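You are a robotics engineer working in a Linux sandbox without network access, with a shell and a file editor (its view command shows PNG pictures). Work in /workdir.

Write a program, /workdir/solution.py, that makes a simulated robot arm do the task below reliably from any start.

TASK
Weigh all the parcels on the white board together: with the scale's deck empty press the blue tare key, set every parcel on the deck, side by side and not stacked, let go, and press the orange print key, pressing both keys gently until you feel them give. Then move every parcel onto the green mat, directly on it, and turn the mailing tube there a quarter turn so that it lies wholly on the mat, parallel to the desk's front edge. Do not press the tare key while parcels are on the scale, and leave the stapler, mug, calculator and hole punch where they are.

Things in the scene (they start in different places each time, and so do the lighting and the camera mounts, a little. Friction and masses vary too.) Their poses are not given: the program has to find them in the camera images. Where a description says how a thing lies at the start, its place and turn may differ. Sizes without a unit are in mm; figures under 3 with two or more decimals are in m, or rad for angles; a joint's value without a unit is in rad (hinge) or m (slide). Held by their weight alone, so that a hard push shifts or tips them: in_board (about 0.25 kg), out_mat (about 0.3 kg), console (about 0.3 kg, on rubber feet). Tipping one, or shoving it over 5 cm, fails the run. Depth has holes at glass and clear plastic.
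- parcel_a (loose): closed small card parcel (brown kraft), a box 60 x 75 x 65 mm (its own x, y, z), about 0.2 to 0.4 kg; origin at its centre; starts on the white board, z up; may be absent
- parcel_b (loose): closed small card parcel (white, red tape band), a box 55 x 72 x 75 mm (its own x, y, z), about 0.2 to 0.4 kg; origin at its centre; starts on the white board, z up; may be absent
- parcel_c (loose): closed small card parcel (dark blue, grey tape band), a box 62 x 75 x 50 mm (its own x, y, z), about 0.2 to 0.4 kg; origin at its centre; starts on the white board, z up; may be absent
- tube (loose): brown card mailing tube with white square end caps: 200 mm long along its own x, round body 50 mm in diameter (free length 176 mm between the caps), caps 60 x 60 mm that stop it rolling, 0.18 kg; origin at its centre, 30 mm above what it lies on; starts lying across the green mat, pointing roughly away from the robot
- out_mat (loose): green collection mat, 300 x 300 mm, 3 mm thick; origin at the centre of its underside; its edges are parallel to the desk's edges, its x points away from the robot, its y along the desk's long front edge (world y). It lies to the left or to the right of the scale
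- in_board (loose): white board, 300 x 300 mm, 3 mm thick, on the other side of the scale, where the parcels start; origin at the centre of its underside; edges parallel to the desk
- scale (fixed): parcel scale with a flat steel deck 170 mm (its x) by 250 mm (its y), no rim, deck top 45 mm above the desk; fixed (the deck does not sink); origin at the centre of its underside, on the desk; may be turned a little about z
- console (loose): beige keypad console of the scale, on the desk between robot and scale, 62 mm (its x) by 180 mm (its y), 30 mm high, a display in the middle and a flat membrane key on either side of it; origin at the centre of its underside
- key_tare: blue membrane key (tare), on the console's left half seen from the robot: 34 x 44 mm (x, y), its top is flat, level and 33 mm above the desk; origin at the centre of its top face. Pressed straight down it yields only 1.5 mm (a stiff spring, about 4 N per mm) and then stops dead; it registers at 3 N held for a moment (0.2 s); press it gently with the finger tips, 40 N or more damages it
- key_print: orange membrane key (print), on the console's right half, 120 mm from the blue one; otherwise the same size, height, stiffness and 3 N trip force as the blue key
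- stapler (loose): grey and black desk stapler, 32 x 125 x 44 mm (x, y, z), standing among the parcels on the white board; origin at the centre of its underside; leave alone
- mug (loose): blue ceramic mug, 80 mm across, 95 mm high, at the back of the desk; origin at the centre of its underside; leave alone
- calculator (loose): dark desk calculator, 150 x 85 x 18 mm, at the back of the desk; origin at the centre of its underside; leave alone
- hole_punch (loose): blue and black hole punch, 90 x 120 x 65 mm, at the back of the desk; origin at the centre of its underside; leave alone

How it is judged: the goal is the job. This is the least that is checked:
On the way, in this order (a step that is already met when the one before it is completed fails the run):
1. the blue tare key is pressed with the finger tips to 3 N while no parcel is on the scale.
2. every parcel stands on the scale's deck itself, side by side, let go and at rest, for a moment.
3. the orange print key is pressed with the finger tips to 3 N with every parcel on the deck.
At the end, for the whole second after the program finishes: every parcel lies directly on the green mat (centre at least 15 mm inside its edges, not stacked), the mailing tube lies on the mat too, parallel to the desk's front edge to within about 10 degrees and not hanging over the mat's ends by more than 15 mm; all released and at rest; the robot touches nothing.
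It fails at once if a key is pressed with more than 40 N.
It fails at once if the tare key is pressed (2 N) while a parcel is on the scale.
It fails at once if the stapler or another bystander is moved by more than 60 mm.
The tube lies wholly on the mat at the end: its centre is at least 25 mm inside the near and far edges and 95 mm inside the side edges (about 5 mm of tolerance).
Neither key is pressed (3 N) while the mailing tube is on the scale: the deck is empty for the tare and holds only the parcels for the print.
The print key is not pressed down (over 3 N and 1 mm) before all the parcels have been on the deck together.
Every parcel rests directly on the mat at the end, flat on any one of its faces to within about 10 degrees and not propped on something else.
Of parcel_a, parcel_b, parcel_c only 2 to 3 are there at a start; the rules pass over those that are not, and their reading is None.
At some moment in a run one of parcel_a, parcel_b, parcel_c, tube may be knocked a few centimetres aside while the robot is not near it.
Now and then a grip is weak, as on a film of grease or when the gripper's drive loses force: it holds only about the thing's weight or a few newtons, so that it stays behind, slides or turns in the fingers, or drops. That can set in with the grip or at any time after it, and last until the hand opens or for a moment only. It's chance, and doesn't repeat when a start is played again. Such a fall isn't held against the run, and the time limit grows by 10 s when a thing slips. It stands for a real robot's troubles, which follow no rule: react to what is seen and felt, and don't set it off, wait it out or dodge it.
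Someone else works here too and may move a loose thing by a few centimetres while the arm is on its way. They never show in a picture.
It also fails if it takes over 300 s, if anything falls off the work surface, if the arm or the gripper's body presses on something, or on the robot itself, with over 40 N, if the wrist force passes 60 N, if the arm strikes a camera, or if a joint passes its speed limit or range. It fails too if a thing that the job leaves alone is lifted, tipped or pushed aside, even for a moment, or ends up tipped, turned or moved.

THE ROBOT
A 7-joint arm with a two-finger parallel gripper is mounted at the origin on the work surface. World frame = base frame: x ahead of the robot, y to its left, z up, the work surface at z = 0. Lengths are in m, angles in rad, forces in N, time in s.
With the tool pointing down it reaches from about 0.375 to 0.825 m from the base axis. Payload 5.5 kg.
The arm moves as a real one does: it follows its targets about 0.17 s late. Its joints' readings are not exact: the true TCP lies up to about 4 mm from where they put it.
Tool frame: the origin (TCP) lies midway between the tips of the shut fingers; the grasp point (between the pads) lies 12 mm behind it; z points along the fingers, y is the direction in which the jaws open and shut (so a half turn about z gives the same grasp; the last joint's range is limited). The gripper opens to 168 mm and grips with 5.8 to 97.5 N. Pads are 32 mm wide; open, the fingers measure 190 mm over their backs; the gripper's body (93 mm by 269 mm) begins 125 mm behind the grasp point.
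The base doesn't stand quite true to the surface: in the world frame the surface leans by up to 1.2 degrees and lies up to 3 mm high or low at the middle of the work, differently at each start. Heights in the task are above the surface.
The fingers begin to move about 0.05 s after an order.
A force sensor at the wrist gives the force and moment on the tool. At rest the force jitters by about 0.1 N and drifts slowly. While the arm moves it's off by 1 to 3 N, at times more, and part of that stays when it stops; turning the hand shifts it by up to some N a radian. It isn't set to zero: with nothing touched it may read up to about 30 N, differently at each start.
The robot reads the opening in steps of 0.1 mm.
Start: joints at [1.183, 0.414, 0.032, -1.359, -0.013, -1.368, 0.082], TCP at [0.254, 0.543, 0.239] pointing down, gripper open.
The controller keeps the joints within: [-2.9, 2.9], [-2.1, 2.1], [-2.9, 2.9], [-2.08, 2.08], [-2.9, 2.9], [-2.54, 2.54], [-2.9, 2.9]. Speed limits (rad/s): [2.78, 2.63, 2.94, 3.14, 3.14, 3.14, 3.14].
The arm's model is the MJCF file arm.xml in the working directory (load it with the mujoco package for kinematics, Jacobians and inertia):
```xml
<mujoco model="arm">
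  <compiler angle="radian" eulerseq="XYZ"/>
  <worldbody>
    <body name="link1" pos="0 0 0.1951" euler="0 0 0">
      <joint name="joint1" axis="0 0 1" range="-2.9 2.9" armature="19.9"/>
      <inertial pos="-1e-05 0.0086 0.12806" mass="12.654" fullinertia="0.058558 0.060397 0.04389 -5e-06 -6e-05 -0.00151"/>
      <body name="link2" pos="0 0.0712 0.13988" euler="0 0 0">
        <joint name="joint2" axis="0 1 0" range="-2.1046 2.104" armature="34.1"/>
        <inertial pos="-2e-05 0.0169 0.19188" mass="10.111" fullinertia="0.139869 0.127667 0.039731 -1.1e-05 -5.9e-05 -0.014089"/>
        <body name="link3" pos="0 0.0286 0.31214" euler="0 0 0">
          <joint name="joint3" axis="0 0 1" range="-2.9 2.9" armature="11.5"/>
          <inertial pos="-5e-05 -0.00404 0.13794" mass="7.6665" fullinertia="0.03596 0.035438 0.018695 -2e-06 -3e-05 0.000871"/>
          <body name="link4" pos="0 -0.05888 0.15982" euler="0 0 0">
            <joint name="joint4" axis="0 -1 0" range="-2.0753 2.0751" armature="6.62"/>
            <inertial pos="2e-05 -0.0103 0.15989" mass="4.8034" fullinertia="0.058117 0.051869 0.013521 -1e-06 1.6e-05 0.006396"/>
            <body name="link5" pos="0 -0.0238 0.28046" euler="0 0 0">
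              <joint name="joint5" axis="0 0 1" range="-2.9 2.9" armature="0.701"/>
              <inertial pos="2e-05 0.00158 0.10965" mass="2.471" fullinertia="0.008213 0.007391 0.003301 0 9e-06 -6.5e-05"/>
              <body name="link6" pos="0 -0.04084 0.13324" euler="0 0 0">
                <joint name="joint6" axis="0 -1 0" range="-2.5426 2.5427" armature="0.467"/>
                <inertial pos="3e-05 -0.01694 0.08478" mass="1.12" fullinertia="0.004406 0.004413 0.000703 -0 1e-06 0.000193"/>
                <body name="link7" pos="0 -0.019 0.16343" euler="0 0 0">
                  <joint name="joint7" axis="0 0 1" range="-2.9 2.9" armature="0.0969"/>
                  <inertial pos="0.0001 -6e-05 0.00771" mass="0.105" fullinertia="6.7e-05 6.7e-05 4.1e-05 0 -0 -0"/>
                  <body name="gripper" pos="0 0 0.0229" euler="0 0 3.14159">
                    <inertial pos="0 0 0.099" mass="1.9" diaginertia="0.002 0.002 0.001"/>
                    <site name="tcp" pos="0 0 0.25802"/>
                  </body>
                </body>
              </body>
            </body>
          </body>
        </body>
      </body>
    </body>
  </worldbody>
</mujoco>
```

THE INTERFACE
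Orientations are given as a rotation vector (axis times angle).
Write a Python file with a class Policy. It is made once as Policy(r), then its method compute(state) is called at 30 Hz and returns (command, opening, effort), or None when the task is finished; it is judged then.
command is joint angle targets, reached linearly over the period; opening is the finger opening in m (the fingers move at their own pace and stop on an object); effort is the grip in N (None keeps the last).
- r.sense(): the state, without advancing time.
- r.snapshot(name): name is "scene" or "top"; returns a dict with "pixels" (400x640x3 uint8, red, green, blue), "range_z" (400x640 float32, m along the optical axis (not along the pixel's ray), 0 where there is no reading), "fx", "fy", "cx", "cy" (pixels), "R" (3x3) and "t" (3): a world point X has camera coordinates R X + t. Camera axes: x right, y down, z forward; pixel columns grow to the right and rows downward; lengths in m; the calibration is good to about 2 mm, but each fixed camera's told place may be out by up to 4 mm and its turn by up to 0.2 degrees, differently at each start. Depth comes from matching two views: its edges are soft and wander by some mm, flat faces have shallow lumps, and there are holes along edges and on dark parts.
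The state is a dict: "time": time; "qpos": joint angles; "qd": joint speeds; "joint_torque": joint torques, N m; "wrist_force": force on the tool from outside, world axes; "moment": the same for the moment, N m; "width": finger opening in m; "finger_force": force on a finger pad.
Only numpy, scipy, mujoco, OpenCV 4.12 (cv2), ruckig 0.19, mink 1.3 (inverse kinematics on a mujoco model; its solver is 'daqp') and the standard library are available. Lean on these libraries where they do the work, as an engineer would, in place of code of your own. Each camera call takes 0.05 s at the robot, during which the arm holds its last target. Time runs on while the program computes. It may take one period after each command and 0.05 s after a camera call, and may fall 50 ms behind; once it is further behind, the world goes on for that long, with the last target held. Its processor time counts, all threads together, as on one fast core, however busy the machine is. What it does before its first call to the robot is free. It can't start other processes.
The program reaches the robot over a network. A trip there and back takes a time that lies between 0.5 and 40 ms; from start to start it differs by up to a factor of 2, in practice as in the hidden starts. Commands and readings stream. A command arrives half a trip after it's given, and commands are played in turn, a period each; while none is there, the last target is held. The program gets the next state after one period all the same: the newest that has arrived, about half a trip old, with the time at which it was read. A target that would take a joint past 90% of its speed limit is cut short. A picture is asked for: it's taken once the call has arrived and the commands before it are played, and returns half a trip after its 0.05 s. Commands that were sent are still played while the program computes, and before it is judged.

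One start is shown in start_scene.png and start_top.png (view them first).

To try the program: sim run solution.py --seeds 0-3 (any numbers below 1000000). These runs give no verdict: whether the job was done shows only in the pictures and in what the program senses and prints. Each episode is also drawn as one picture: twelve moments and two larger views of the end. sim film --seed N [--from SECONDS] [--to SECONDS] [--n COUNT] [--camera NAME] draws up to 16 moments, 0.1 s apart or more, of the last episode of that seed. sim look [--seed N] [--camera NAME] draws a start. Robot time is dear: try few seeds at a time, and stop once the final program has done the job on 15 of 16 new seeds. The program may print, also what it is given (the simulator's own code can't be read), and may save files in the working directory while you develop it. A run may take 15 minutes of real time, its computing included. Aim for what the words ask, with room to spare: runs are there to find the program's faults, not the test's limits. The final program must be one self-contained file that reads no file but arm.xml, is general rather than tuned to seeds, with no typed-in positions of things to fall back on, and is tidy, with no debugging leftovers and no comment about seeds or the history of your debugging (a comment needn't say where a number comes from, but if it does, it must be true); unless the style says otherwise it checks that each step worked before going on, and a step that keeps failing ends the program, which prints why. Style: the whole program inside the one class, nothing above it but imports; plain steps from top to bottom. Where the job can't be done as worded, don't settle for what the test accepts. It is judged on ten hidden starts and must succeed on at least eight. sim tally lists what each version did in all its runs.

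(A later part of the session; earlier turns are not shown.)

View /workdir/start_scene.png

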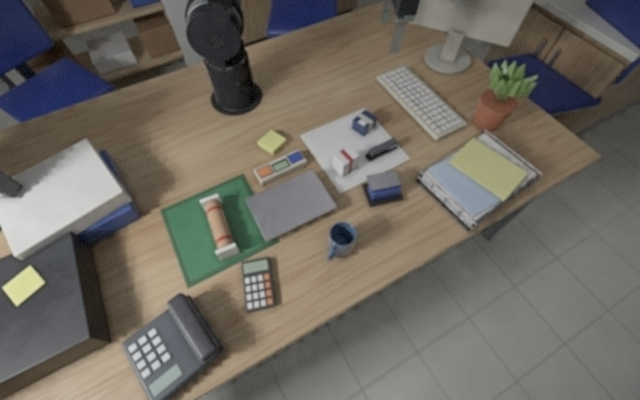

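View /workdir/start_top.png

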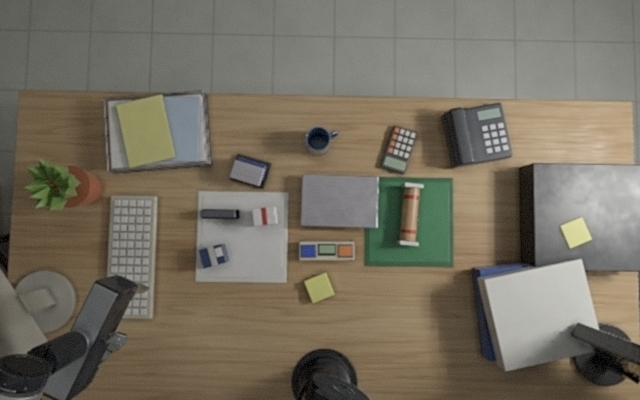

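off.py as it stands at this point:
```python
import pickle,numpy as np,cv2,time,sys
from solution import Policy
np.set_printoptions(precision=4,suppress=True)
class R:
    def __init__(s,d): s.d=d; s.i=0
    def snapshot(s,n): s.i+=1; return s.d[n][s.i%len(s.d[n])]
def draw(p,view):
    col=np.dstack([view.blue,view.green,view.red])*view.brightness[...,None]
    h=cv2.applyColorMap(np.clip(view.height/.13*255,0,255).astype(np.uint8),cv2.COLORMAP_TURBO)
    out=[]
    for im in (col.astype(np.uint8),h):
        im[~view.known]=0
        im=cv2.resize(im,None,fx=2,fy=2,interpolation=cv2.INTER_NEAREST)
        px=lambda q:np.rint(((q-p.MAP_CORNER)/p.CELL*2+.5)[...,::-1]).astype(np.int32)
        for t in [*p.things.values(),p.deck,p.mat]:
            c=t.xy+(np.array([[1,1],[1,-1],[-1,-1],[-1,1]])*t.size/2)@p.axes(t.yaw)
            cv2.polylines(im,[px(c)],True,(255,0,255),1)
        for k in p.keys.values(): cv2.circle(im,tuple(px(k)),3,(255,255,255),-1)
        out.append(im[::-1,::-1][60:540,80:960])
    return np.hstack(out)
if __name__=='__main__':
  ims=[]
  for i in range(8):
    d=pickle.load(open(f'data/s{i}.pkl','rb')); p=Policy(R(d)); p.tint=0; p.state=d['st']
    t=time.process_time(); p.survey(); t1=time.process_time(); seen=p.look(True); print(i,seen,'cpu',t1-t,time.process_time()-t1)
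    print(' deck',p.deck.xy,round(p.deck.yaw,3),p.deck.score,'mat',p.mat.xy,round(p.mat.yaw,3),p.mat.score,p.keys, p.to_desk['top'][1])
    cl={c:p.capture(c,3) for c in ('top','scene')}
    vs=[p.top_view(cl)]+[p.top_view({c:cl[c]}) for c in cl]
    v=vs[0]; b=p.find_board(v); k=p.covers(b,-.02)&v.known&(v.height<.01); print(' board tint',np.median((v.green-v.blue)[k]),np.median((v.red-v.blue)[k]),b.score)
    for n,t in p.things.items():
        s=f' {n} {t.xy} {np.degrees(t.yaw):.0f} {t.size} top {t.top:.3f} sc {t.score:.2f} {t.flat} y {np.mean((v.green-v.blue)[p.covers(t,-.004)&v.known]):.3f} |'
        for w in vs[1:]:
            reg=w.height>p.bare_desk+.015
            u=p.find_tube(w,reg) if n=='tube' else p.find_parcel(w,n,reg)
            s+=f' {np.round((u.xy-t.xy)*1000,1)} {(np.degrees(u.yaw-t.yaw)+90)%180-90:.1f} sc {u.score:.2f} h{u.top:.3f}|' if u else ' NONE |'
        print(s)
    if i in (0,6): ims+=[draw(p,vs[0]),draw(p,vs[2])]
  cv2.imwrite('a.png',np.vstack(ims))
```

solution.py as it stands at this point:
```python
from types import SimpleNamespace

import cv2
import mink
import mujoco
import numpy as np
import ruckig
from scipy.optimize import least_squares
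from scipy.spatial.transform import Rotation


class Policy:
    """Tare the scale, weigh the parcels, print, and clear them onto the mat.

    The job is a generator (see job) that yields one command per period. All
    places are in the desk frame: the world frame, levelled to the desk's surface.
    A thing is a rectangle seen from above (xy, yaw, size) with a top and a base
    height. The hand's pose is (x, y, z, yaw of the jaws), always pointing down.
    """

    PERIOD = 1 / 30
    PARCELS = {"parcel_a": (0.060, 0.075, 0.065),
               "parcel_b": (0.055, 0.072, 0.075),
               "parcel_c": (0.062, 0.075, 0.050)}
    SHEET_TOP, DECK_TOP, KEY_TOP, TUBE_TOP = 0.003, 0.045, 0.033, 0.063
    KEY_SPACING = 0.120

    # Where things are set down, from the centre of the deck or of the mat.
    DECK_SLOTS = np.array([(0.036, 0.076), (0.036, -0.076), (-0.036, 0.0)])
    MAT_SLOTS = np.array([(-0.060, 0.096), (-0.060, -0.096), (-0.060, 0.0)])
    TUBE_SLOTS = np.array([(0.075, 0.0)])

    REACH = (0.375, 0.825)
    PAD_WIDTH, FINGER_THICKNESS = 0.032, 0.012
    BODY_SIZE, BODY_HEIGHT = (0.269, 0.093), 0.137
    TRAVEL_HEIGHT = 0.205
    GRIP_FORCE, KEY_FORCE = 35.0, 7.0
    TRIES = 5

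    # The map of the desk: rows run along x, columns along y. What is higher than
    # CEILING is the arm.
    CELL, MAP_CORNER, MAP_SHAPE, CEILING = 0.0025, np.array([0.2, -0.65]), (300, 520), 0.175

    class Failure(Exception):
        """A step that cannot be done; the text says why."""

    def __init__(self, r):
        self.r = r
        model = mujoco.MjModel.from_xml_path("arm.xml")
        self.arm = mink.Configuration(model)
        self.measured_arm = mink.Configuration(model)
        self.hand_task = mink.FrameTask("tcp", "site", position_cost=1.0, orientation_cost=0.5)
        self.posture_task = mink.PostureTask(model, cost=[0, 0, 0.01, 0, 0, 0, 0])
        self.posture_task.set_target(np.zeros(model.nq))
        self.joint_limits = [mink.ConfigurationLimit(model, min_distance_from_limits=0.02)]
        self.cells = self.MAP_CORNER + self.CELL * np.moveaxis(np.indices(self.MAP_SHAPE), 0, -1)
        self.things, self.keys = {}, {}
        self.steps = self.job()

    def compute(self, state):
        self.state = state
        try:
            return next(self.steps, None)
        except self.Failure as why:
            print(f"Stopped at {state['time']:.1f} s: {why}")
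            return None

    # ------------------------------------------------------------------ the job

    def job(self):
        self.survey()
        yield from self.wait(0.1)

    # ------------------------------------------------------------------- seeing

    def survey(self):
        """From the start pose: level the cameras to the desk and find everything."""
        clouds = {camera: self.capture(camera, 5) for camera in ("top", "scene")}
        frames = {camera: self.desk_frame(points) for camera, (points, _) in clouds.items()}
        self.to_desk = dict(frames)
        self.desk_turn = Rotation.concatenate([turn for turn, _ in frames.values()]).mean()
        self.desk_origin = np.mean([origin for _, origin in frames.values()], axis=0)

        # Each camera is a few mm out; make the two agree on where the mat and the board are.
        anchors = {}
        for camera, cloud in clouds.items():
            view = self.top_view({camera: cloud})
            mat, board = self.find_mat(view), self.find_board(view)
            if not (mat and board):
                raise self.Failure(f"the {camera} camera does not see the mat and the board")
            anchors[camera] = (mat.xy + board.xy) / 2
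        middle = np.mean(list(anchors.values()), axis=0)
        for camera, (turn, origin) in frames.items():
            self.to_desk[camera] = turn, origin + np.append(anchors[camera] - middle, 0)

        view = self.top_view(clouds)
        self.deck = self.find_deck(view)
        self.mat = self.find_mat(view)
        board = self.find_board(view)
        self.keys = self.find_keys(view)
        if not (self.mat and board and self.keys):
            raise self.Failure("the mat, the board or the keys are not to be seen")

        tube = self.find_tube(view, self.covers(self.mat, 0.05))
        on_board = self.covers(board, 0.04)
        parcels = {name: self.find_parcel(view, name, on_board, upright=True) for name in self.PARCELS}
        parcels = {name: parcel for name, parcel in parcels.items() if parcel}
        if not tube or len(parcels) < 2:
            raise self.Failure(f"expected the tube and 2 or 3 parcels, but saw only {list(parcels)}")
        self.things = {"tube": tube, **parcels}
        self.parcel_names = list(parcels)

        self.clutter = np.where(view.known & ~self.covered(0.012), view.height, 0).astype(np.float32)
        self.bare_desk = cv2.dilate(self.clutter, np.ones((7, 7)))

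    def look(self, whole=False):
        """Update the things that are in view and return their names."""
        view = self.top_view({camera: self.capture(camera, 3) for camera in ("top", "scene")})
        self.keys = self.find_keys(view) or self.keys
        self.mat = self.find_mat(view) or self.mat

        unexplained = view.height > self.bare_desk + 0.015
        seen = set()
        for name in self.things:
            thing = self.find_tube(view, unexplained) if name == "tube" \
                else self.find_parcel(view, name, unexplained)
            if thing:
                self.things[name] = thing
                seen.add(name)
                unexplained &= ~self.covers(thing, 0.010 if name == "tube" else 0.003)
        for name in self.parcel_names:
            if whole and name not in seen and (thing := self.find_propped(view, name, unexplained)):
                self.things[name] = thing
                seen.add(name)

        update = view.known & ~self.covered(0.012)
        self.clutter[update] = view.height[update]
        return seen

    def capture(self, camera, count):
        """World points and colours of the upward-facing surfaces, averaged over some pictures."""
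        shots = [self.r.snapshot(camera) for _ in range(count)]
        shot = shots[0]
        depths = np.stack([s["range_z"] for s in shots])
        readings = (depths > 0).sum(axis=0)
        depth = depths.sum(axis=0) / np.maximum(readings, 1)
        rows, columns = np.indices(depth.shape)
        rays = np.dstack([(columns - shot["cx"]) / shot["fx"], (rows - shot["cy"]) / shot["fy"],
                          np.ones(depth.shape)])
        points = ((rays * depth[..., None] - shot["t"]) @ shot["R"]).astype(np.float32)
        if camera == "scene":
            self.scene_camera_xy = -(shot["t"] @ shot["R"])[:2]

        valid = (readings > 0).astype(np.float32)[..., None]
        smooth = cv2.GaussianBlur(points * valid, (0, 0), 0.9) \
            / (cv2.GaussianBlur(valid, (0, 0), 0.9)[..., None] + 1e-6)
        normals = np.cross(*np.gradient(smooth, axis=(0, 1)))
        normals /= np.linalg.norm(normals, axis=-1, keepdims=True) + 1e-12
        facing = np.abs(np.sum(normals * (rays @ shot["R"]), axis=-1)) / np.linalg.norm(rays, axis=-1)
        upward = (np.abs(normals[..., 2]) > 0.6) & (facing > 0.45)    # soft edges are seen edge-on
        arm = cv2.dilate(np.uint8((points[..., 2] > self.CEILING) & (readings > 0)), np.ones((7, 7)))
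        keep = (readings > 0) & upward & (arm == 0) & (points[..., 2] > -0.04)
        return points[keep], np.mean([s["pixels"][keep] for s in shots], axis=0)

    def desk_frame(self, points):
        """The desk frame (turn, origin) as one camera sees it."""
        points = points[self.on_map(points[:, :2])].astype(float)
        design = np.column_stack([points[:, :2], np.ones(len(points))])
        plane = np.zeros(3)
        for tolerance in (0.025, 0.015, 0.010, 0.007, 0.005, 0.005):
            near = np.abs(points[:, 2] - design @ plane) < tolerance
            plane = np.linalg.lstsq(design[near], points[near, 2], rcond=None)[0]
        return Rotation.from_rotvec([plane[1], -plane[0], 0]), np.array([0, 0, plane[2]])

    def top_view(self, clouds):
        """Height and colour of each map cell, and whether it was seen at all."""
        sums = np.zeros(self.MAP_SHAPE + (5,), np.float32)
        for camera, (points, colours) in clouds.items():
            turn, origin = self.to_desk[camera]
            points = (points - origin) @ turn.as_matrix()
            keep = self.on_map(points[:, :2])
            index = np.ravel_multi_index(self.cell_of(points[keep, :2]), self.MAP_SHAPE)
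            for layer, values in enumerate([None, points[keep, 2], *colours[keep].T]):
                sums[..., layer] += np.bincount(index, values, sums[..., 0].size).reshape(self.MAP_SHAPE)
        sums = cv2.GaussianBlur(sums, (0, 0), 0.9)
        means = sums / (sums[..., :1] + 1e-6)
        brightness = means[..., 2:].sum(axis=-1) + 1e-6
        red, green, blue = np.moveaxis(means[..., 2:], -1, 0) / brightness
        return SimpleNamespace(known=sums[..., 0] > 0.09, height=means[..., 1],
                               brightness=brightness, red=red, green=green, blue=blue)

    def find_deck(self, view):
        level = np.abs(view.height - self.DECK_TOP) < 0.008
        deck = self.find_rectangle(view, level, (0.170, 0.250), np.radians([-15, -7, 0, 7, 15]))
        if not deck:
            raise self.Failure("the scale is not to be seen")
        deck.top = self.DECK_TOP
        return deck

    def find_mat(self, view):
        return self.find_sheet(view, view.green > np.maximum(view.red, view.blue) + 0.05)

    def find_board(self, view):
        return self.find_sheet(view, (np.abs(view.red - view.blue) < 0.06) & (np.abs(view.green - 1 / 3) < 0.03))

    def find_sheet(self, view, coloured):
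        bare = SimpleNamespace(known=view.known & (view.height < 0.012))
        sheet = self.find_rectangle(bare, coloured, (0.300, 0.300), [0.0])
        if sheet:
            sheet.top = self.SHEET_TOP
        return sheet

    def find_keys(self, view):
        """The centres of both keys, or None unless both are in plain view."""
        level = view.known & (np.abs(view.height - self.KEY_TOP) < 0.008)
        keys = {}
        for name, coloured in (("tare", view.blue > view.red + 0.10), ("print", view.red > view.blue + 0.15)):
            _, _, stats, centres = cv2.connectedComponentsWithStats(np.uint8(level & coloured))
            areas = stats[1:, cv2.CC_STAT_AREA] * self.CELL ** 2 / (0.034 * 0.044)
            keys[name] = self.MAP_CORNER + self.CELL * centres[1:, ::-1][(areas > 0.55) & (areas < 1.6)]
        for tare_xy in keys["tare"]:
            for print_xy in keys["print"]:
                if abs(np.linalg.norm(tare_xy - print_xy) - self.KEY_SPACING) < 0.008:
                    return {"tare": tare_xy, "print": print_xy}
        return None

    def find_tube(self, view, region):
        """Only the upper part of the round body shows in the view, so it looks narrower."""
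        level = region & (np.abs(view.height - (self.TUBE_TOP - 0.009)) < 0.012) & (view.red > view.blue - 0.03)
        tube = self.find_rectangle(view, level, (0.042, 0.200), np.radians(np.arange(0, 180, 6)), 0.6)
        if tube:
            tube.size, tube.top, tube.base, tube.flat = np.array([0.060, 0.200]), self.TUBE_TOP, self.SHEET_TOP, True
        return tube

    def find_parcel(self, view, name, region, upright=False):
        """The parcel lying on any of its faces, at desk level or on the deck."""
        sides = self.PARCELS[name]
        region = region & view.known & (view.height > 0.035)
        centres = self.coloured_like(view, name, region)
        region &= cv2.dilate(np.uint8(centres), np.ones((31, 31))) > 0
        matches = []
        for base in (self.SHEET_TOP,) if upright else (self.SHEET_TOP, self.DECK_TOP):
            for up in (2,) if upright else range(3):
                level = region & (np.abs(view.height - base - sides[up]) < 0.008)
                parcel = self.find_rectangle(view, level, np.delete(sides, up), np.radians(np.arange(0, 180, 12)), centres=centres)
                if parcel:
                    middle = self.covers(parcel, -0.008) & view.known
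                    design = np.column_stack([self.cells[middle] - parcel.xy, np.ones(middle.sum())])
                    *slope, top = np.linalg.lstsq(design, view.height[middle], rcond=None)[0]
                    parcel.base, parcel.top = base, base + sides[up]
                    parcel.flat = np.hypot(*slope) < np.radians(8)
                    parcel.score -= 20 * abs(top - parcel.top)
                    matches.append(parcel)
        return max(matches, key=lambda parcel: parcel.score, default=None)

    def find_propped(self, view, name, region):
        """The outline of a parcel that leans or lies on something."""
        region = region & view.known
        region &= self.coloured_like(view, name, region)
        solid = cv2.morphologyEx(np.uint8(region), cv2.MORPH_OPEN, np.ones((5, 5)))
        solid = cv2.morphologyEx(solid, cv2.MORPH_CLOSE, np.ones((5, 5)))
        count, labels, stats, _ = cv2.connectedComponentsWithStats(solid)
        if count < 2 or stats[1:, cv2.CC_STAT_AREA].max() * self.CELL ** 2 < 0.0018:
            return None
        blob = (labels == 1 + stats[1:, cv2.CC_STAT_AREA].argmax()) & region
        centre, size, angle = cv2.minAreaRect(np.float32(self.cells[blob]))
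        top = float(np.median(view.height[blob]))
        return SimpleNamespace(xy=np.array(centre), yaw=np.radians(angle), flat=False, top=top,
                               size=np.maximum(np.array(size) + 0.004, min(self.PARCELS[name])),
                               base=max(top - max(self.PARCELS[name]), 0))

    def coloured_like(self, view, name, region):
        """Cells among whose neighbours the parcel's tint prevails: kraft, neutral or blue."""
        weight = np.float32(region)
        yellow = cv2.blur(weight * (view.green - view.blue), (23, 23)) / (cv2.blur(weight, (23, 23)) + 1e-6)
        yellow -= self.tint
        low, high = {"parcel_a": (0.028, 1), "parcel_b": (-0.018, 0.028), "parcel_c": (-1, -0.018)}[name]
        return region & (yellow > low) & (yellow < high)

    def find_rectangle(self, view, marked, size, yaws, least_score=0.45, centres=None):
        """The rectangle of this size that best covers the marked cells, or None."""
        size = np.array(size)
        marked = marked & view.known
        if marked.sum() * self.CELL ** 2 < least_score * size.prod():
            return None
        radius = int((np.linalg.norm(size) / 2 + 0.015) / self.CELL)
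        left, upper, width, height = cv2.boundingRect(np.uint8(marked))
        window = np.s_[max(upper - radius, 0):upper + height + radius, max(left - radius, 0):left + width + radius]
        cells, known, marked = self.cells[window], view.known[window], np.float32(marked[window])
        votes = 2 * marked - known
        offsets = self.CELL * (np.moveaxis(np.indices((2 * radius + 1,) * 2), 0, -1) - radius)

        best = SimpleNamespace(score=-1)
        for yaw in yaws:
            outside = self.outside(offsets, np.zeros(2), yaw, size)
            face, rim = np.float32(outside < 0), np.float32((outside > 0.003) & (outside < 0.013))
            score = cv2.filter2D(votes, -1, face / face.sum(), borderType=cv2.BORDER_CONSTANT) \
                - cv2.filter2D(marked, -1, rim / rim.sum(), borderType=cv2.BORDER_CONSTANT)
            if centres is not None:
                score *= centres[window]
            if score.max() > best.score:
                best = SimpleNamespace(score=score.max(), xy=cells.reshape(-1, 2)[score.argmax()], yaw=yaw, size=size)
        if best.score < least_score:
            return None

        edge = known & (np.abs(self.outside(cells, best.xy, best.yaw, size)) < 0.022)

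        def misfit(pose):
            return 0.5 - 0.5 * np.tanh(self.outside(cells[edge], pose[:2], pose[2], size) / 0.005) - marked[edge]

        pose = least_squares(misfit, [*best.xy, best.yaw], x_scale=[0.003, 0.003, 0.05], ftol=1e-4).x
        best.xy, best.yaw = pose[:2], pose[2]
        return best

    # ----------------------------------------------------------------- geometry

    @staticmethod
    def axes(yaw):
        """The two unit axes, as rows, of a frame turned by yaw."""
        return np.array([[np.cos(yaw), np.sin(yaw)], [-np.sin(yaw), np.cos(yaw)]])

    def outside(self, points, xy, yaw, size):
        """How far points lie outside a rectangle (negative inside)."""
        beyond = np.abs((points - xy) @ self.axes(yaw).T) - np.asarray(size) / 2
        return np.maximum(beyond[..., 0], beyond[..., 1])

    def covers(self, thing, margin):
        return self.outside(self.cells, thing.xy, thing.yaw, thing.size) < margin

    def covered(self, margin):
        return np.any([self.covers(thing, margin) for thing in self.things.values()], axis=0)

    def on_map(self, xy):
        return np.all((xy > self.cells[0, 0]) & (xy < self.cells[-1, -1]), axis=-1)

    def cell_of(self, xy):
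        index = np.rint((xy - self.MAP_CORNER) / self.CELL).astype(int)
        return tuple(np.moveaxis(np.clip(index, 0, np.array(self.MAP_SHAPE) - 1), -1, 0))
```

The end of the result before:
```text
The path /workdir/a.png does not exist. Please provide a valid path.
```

```bash
cd /workdir; sed -i 's/(0.300, 0.300), \[0.0\])/(0.300, 0.300), [0.0], 0.25)/' solution.py
OMP_NUM_THREADS=1 OPENBLAS_NUM_THREADS=1 python off.py
```

View /workdir/a.png

```text
0 {'parcel_b', 'tube', 'parcel_c', 'parcel_a'} cpu 1.6503977030000003 1.1418934429999998
 deck [0.6267 0.003 ] 0.039 0.919795 mat [ 0.4493 -0.2937] -0.003 0.75948024 {'tare': array([0.4529, 0.0945]), 'print': array([ 0.4628, -0.025 ])} [0.0052 0.0014 0.0026]
 board tint 0.0018958598 0.0013665557 0.7382247
 tube [ 0.4463 -0.3121] 108 [0.06 0.2 ] top 0.063 sc 0.93 True y 0.052 | [-1.7  1.5] 0.1 sc 0.82 h0.063| [ 0.7 -1.8] 0.1 sc 0.86 h0.063|
 parcel_a [0.5796 0.3967] -6 [0.06  0.075] top 0.068 sc 0.80 True y 0.052 | [0.5 0.8] -0.7 sc 0.73 h0.068| [-0.1 -0.5] 0.2 sc 0.73 h0.068|
 parcel_b [0.5706 0.2314] 8 [0.055 0.072] top 0.078 sc 0.78 True y 0.002 | [0.6 0.5] 0.8 sc 0.65 h0.078| [-0.1 -0. ] -0.2 sc 0.66 h0.078|
 parcel_c [0.4309 0.238 ] 25 [0.062 0.075] top 0.053 sc 0.79 True y -0.041 | [1.3 0.7] -3.0 sc 0.71 h0.053| [-0.3 -0.5] 1.6 sc 0.63 h0.053|
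Traceback (most recent call last):
  File "/workdir/off.py", line 25, in <module>
    t=time.process_time(); p.survey(); t1=time.process_time(); seen=p.look(True); print(i,seen,'cpu',t1-t,time.process_time()-t1)
                           ~~~~~~~~^^
  File "/workdir/solution.py", line 90, in survey
    raise self.Failure(f"the {camera} camera does not see the mat and the board")
solution.Policy.Failure: the scene camera does not see the mat and the board
```

```text
The path /workdir/a.png does not exist. Please provide a valid path.
```

```bash
cd /workdir; cat > dbg.py <<'E'
from off import *
ims=[]
for i in range(8):
    d=pickle.load(open(f'data/s{i}.pkl','rb')); p=Policy(R(d)); p.tint=0; p.state=d['st']
    try:p.survey()
    except Exception as e: print(e)
    for c in ('top','scene'):
        v=p.top_view({c:p.capture(c,3)})
        low=v.known&(v.height<.012)
        rb=(v.red-v.blue)[low&(v.green<.37)]
        m,b=p.find_mat(v),p.find_board(v)
        print(i,c,m and m.score,b and b.score,np.histogram(rb,np.arange(-.06,.22,.02))[0]//100)
        if i in (1,6): ims.append(np.hstack([(np.dstack([v.blue,v.green,v.red])*v.brightness[...,None]*v.known[...,None]).astype(np.uint8),cv2.applyColorMap(np.uint8(np.clip((v.red-v.blue+.05)*1000,0,255)),cv2.COLORMAP_TURBO)]))
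cv2.imwrite('a.png',np.vstack(ims))
E
python dbg.py
```

View /workdir/a.png

```text
0 top 0.74458015 0.7001624 [  0   0   1  84  11   7   8  15  38 324 355  69   9   0]
0 scene 0.6940188 0.34723586 [  0   0  60  15   9  16  40 405 322   9   0   0   0   0]
the scene camera does not see the mat and the board
1 top 0.751783 0.69430125 [  0   0   0  82  12   5   6  15  37 345 376  36   1   0]
1 scene None 0.47456846 [  0  18  60  22  12  13  23 267 425  54   0   0   0   0]
2 top 0.72304213 0.77678126 [  0   0   8  90   7   6   8  15  34 287 366  94  13   1]
2 scene 0.7055293 0.6427484 [  0   0  68  17   7  10  20  87 496 171  11   0   0   0]
3 top 0.76512957 0.70779115 [  0   0   2  86   9   6   7  15  62 483 232  30   1   0]
3 scene 0.64804745 0.5588418 [  0   0  45  31   9   8  19 126 572  77   3   0   0   0]
4 top 0.7401313 0.6945131 [  0   0   1  80  11   7   9  15  28 304 379  71  11   0]
4 scene 0.684768 0.44439054 [  0   0  39  30   9  13  22 143 561  49   0   0   0   0]
5 top 0.7735329 0.7736342 [  0   0  26  75   8   6  11  46 250 449  54   3   0   0]
5 scene 0.6958548 0.49830204 [  0   0  77  19  10  18  66 463 244   4   0   0   0   0]
6 top 0.72141796 0.7077424 [  0   1   1  90   9   7   9  26 209 368 181  30   1   0]
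6 scene 0.63314736 0.55644083 [  0   0  43  36   8   8  19 143 445 179   2   0   0   0]
7 top 0.7524186 0.79048085 [  0   0   3  98   8   6   6  11  29 198 445 114  10   2]
7 scene 0.45067438 0.67851704 [  0   0  56  37  10   9  16  56 489 228   3   0   0   0]
```

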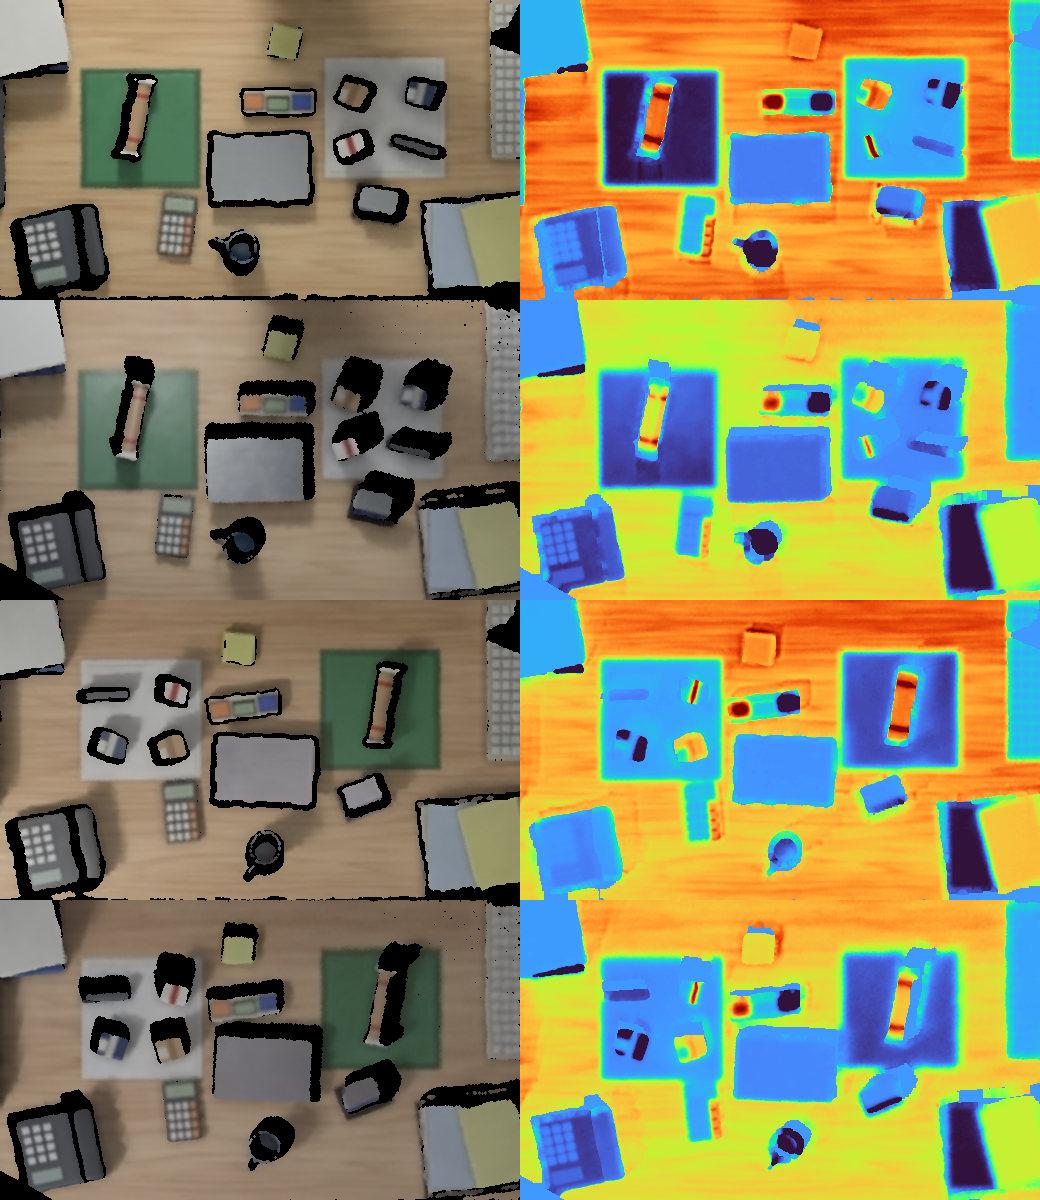

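```bash
cd /workdir; rm a.png; python - <<'E'
s=open('solution.py').read()
def between(a,b,new):
    global s
    i=s.index(a); j=s.index(b,i); s=s[:i]+new+s[j:]
between('    def find_mat(','    def find_sheet','''    def find_mat(self, view):
        return self.find_sheet(view, view.green > view.red + 0.02)

    def find_board(self, view):
        warmth = view.red - view.blue
        wood = np.median(warmth[view.known & (view.height < 0.012)])
        return self.find_sheet(view, (warmth < wood / 2) & (view.green < view.red + 0.02))

''')
between('    def find_keys(','    def find_tube','''    def find_keys(self, view):
        """The centres of both keys, or None unless both are in view."""
        ahead, aside = np.moveaxis(self.cells - self.deck.xy, -1, 0)
        level = view.known & (np.abs(view.height - self.KEY_TOP) < 0.010) & (ahead < 0) & (np.abs(aside) < 0.2)
        keys = {}
        for name, colour in (("tare", view.blue - view.red), ("print", view.red - view.blue)):
            peak = cv2.blur(colour * level, (9, 9)).max()
            share = 0.4 if name == "tare" else 0.65    # the beige console is a little orange itself
            key = self.find_rectangle(view, level & (colour > share * peak), (0.034, 0.044),
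                                      np.radians([-20, 0, 20]), 0.35)
            if not key or peak < 0.06:
                return None
            keys[name] = key.xy
        spacing = np.linalg.norm(keys["tare"] - keys["print"])
        return keys if abs(spacing - self.KEY_SPACING) < 0.008 else None

''')
between('    def find_parcel(','    def find_rectangle','''    def find_parcels(self, view, names, region, upright=False):
        """The parcels in the region; where two names fit one box, the better fit gets it."""
        found, names = {}, list(names)
        matches = {name: self.find_parcel(view, name, region, upright) for name in names}
        while matches := {name: match for name, match in matches.items() if match}:
            name = max(matches, key=lambda n: matches[n].score)
            parcel = found[name] = matches.pop(name)
            region = region & ~self.covers(parcel, 0.003)
            for other, match in matches.items():
                if np.linalg.norm(match.xy - parcel.xy) < 0.045:
                    matches[other] = self.find_parcel(view, other, region, upright)
        return found

    def find_parcel(self, view, name, region, upright):
        """The parcel lying on any of its faces, at desk level or on the deck."""
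        sides = self.PARCELS[name]
        matches = []
        for base in (self.SHEET_TOP,) if upright else (self.SHEET_TOP, self.DECK_TOP):
            for up in (2,) if upright else range(3):
                level = region & (np.abs(view.height - base - sides[up]) < 0.008)
                parcel = self.find_rectangle(view, level, np.delete(sides, up), np.radians(np.arange(0, 180, 12)))
                if parcel:
                    middle = self.covers(parcel, -0.008) & view.known
                    design = np.column_stack([self.cells[middle] - parcel.xy, np.ones(middle.sum())])
                    *slope, top = np.linalg.lstsq(design, view.height[middle], rcond=None)[0]
                    parcel.base, parcel.top = base, base + sides[up]
                    parcel.flat = np.hypot(*slope) < np.radians(8)
                    parcel.score -= 25 * abs(top - parcel.top) + 5 * self.tint_error(view, name, middle)
                    matches.append(parcel)
        return max((match for match in matches if match.score > 0.3), key=lambda match: match.score, default=None)

    def find_propped(self, view, name, region):
        """The outline of a parcel that leans or lies on something."""
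        region = region & view.known
        solid = cv2.morphologyEx(np.uint8(region), cv2.MORPH_OPEN, np.ones((5, 5)))
        count, labels = cv2.connectedComponents(cv2.morphologyEx(solid, cv2.MORPH_CLOSE, np.ones((5, 5))))
        blobs = [(labels == label) & region for label in range(1, count)]
        blobs = [blob for blob in blobs if blob.sum() * self.CELL ** 2 > 0.0015
                 and view.height[blob].max() > min(self.PARCELS[name])]
        if not blobs:
            return None
        blob = min(blobs, key=lambda blob: self.tint_error(view, name, blob))
        centre, size, angle = cv2.minAreaRect(np.float32(self.cells[blob]))
        top = float(np.median(view.height[blob]))
        return SimpleNamespace(xy=np.array(centre), yaw=np.radians(angle), flat=False, top=top,
                               size=np.maximum(np.array(size) + 0.004, min(self.PARCELS[name])),
                               base=max(top - max(self.PARCELS[name]), 0))

    def tint_error(self, view, name, cells):
        """How far the cells are from the parcel's place on the scale from blue to kraft."""
        tint = np.mean((view.green - view.blue)[cells])
        return abs(np.clip(tint, min(self.TINTS.values()), max(self.TINTS.values())) - self.TINTS[name])

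''')
s=s.replace("least_score=0.45, centres=None):","least_score=0.45):").replace('''            if centres is not None:
                score *= centres[window]
''','')
s=s.replace('''    SHEET_TOP,''','''    TINTS = {"parcel_a": 0.045, "parcel_b": 0.003, "parcel_c": -0.030}    # share of green less share of blue
    SHEET_TOP,''',1)
between('        on_board = self','        if not tube or','''        parcels = self.find_parcels(view, self.PARCELS, self.covers(board, 0.04), upright=True)
''')
between('        seen = set()','        update = view','''        seen = {}
        if tube := self.find_tube(view, unexplained):
            seen["tube"] = tube
            unexplained &= ~self.covers(tube, 0.003)
        seen |= self.find_parcels(view, self.parcel_names, unexplained)
        for name in self.parcel_names:
            if whole and name not in seen:
                if parcel := self.find_propped(view, name, unexplained & ~self.covered(seen, 0.006)):
                    seen[name] = parcel
        self.things |= seen

''')
s=s.replace("self.covered(0.012)","self.covered(self.things, 0.012)").replace("        return seen\n","        return set(seen)\n")
between('    def covered(','    def on_map','''    def covered(self, things, margin):
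        cells = np.zeros(self.MAP_SHAPE, bool)
        for thing in things.values():
            cells |= self.covers(thing, margin)
        return cells

''')
open('solution.py','w').write(s)
o=open('off.py').read().replace("p.find_parcel(w,n,reg)","p.find_parcels(w,p.parcel_names,reg&~p.covers(p.things['tube'],.003)).get(n)")
o=o.replace("    for n,t in p.things","    print(' keys',[np.round(1000*(k[n]-p.keys[n]),1) if k else None for k in (p.find_keys(w) for w in vs[1:]) for n in p.keys],np.linalg.norm(p.keys['tare']-p.keys['print']))\n    for n,t in p.things")
open('off.py','w').write(o)
E
OMP_NUM_THREADS=1 OPENBLAS_NUM_THREADS=1 python off.py
```

View /workdir/a.png

```text
0 {'tube', 'parcel_b', 'parcel_a', 'parcel_c'} cpu 1.7511144490000001 1.4500829249999994
 deck [0.6266 0.003 ] 0.037 0.92190564 mat [ 0.4492 -0.2937] -0.003 0.8222583 {'tare': array([0.453, 0.095]), 'print': array([ 0.4629, -0.0246])} [0.0051 0.0007 0.0026]
 board tint 0.0018831193 0.0013495088 0.7387896
 keys [array([ 0.2, -0.7]), array([ 1.6, -2.7]), array([-0.6,  1.9]), array([-0.8, -0.1])] 0.12005132648233884
 tube [ 0.4462 -0.3123] 108 [0.06 0.2 ] top 0.063 sc 0.93 True y 0.052 | [-1.2  2.5] 0.1 sc 0.82 h0.063| [ 0.9 -2.3] 0.1 sc 0.87 h0.063|
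 parcel_a [0.5797 0.3965] -7 [0.06  0.075] top 0.068 sc 0.81 True y 0.052 | [0.4 1.2] -0.9 sc 0.72 h0.068| [-0.2 -0.8] 0.6 sc 0.69 h0.068|
 parcel_c [0.4309 0.2376] 25 [0.062 0.075] top 0.053 sc 0.79 True y -0.042 | [1.  1.9] -3.0 sc 0.71 h0.053| [142.8 -10.7] 72.4 sc 0.69 h0.078|
 parcel_b [0.5706 0.2311] 8 [0.055 0.072] top 0.078 sc 0.77 True y 0.002 | [0.7 1.3] 0.8 sc 0.62 h0.078| [-144.9    4.5] 18.3 sc 0.30 h0.058|
1 {'tube', 'parcel_b', 'parcel_a', 'parcel_c'} cpu 1.8196782280000008 1.6046396299999994
 deck [ 0.6161 -0.0062] 0.026 0.9365295 mat [ 0.522  -0.3029] 0.001 0.7969776 {'tare': array([0.4559, 0.0997]), 'print': array([ 0.4551, -0.0203])} [-0.0018  0.0034  0.0085]
 board tint 0.0041800737 0.0035667121 0.7255843
 keys [array([ 0.4, -0.1]), array([ 1.1, -1.9]), array([-0.2,  0.1]), array([-1. ,  1.1])] 0.11998275775057836
 tube [ 0.4946 -0.3123] 79 [0.06 0.2 ] top 0.063 sc 0.90 True y 0.054 | [-2.1  2.7] -0.6 sc 0.80 h0.063| [ 0.4 -0.6] 0.4 sc 0.84 h0.063|
 parcel_a [0.438  0.2273] 160 [0.06  0.075] top 0.068 sc 0.85 True y 0.058 | [-0.9  2.5] 2.2 sc 0.78 h0.068| [ 0.  -1.9] -0.4 sc 0.59 h0.068|
 parcel_c [0.4348 0.3988] 164 [0.062 0.075] top 0.053 sc 0.79 True y -0.041 | [-0.   1.9] 1.9 sc 0.73 h0.053| [ 131.3 -180.4] -55.0 sc 0.65 h0.078|
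 parcel_b [0.5626 0.2226] 20 [0.055 0.072] top 0.078 sc 0.74 True y 0.005 | [3.4 0. ] -3.0 sc 0.68 h0.078| NONE |
2 {'tube', 'parcel_b', 'parcel_c'} cpu 1.5411330390000018 1.1189407080000002
 deck [0.6271 0.0527] 0.005 0.9213026 mat [ 0.5185 -0.3048] -0.001 0.8086293 {'tare': array([0.4717, 0.1126]), 'print': array([ 0.4675, -0.0083])} [ 0.0037 -0.0015  0.0024]
 board tint -0.00055094063 -0.0007567704 0.80064964
 keys [array([-0.3, -0.4]), array([ 0.3, -1. ]), array([-0.1,  0.1]), array([-0.7, -0.2])] 0.12096644640952395
 tube [ 0.5237 -0.3139] 94 [0.06 0.2 ] top 0.063 sc 0.90 True y 0.052 | [0.4 1.4] -1.2 sc 0.73 h0.063| [ 0.2 -1.3] 0.8 sc 0.86 h0.063|
 parcel_c [0.5742 0.4392] -0 [0.062 0.075] top 0.053 sc 0.77 True y -0.046 | [-1.  -2.1] 1.0 sc 0.69 h0.053| [-0.   0.2] -0.7 sc 0.63 h0.053|
 parcel_b [0.4345 0.442 ] 16 [0.055 0.072] top 0.078 sc 0.74 True y 0.003 | [ 3.1 -1.3] 2.5 sc 0.75 h0.078| [-0.3  0.1] -1.5 sc 0.56 h0.078|
3 {'tube', 'parcel_b', 'parcel_a', 'parcel_c'} cpu 1.7994214750000026 1.6589085459999993
 deck [0.5865 0.0617] -0.005 0.89733154 mat [0.5163 0.359 ] -0.002 0.80707574 {'tare': array([0.4267, 0.1076]), 'print': array([ 0.4373, -0.0125])} [-0.0012 -0.0002 -0.0176]
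 board tint 0.0031094253 0.0017271936 0.7270443
 keys [array([-0.2, -0.1]), array([ 0.7, -0.3]), array([0.1, 0. ]), array([ 0., -0.])] 0.12054746685673215
 tube [0.4894 0.3716] 101 [0.06 0.2 ] top 0.063 sc 0.83 True y 0.059 | [0.6 2.1] -0.3 sc 0.78 h0.063| NONE |
 parcel_a [ 0.4147 -0.3494] 12 [0.06  0.075] top 0.068 sc 0.80 True y 0.053 | [-0.7 -0.1] -2.5 sc 0.75 h0.068| [0.3 0.2] 1.7 sc 0.62 h0.068|
 parcel_c [ 0.5404 -0.1942] -1 [0.062 0.075] top 0.053 sc 0.76 True y -0.041 | [2.6 0.6] -3.2 sc 0.67 h0.053| [-0.7 -0.5] 0.9 sc 0.68 h0.053|
 parcel_b [ 0.4001 -0.1965] -8 [0.055 0.072] top 0.078 sc 0.70 True y 0.005 | [-1.3 -1.1] -2.1 sc 0.59 h0.078| [0.3 1.5] -0.1 sc 0.57 h0.078|
4 {'tube', 'parcel_b', 'parcel_a', 'parcel_c'} cpu 1.8051264439999954 1.722664267000006
 deck [0.599  0.0473] 0.037 0.9089402 mat [ 0.4854 -0.2627] -0.005 0.81018287 {'tare': array([0.4322, 0.0914]), 'print': array([ 0.455 , -0.0278])} [-0.0003  0.0004  0.0104]
 board tint 0.0028800368 0.0040872246 0.73292845
 keys [array([ 0.2, -1. ]), array([ 0.8, -1.5]), array([ 0., -0.]), array([-0.4,  0.3])] 0.12136918617545932
 tube [ 0.4628 -0.2203] 99 [0.06 0.2 ] top 0.063 sc 0.90 True y 0.051 | [-0.4  1.6] -0.0 sc 0.78 h0.063| [ 0.5 -1.2] -0.3 sc 0.82 h0.063|
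 parcel_a [0.4191 0.2773] -14 [0.06  0.075] top 0.068 sc 0.79 True y 0.054 | [-1.9 -0.7] 0.5 sc 0.74 h0.068| [ 0.5 -0.1] -0.4 sc 0.62 h0.068|
 parcel_b [0.5613 0.4242] 4 [0.055 0.072] top 0.078 sc 0.78 True y 0.004 | [2.  2.5] 3.8 sc 0.74 h0.075| NONE |
 parcel_c [0.4242 0.4325] 2 [0.062 0.075] top 0.053 sc 0.72 True y -0.036 | [ 0.7 -0.3] 1.3 sc 0.70 h0.053| [140.1 -13.8] -86.5 sc 0.67 h0.078|
5 {'tube', 'parcel_a', 'parcel_c'} cpu 1.6833098399999997 1.217685373000002
 deck [0.6445 0.0131] 0.019 0.9294437 mat [0.5178 0.3135] -0.003 0.82727206 {'tare': array([0.4774, 0.0759]), 'print': array([ 0.4963, -0.0428])} [ 0.0007  0.0011 -0.0005]
 board tint 0.00040839612 -0.0023353696 0.7804768
 keys [array([ 0.4, -0.3]), array([ 0.2, -2.1]), array([-0.9,  1.4]), array([0.7, 0.3])] 0.12022559374440521
 tube [0.4917 0.2955] 81 [0.06 0.2 ] top 0.063 sc 0.88 True y 0.058 | [-3.1  1.8] -0.1 sc 0.83 h0.063| [ 0.6 -1.8] 0.2 sc 0.63 h0.063|
 parcel_c [ 0.4497 -0.2167] 168 [0.062 0.075] top 0.053 sc 0.85 True y -0.040 | [-3.   2.5] -4.0 sc 0.72 h0.053| [ 0.3 -2. ] 1.3 sc 0.70 h0.053|
 parcel_a [ 0.4638 -0.3802] 12 [0.06  0.075] top 0.068 sc 0.82 True y 0.047 | [-1.5  2.6] -10.6 sc 0.76 h0.068| [ 0.7 -2.9] 1.3 sc 0.62 h0.068|
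6 {'tube', 'parcel_b', 'parcel_a', 'parcel_c'} cpu 1.994113769000002 1.6769619179999964
 deck [0.617 0.011] -0.036 0.92205644 mat [0.473  0.2997] -0.005 0.7915401 {'tare': array([0.4555, 0.0207]), 'print': array([ 0.4713, -0.1012])} [-0.0014 -0.0016  0.0088]
 board tint 0.0018804371 0.003208518 0.7391136
 keys [array([ 0.5, -0.1]), array([ 0.8, -0.6]), array([-0.9, -0.6]), array([-1.4, -0.3])] 0.12291065558111378
 tube [0.4619 0.3035] 79 [0.06 0.2 ] top 0.063 sc 0.90 True y 0.061 | [0.8 0.8] 0.6 sc 0.82 h0.063| [-0.2 -1.1] -0.4 sc 0.63 h0.063|
 parcel_a [ 0.5668 -0.2248] 20 [0.06  0.075] top 0.068 sc 0.83 True y 0.051 | [1.  1.3] -4.8 sc 0.76 h0.068| [-0.  -0.6] 0.8 sc 0.70 h0.068|
 parcel_c [ 0.5603 -0.3739] 162 [0.062 0.075] top 0.053 sc 0.78 True y -0.033 | [1.4 1.8] -0.1 sc 0.70 h0.053| [-0.2 -0.2] 1.4 sc 0.73 h0.053|
 parcel_b [ 0.4289 -0.2161] -11 [0.055 0.072] top 0.078 sc 0.73 True y 0.006 | [-0.7 -0.2] -0.6 sc 0.58 h0.078| [0.1 0.3] 0.6 sc 0.66 h0.078|
7 {'tube', 'parcel_a', 'parcel_c'} cpu 1.6788654469999926 1.2659652739999956
 deck [0.6478 0.0285] -0.022 0.92431784 mat [0.46   0.3736] 0.002 0.7916107 {'tare': array([0.4835, 0.0602]), 'print': array([ 0.4837, -0.0614])} [-0.0002 -0.0013 -0.0073]
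 board tint -0.0006147921 0.00043575466 0.8259588
 keys [array([ 0.4, -0.8]), array([1.1, 0.3]), array([-1.5,  0. ]), array([-1.4, -0.4])] 0.12155016618719497
 tube [0.4683 0.3422] 67 [0.06 0.2 ] top 0.063 sc 0.92 True y 0.058 | [-3.2  2.9] 0.3 sc 0.83 h0.063| [ 0.7 -2.5] -0.6 sc 0.72 h0.063|
 parcel_a [ 0.5913 -0.212 ] 6 [0.06  0.075] top 0.068 sc 0.83 True y 0.045 | [ 1.8 -0.5] -2.6 sc 0.71 h0.068| [-0.2  0.2] 0.2 sc 0.77 h0.068|
 parcel_c [ 0.4532 -0.3657] -1 [0.062 0.075] top 0.053 sc 0.79 True y -0.042 | [2.4 0.1] -1.2 sc 0.71 h0.053| [-0.4 -0.3] -0.2 sc 0.74 h0.053|
```

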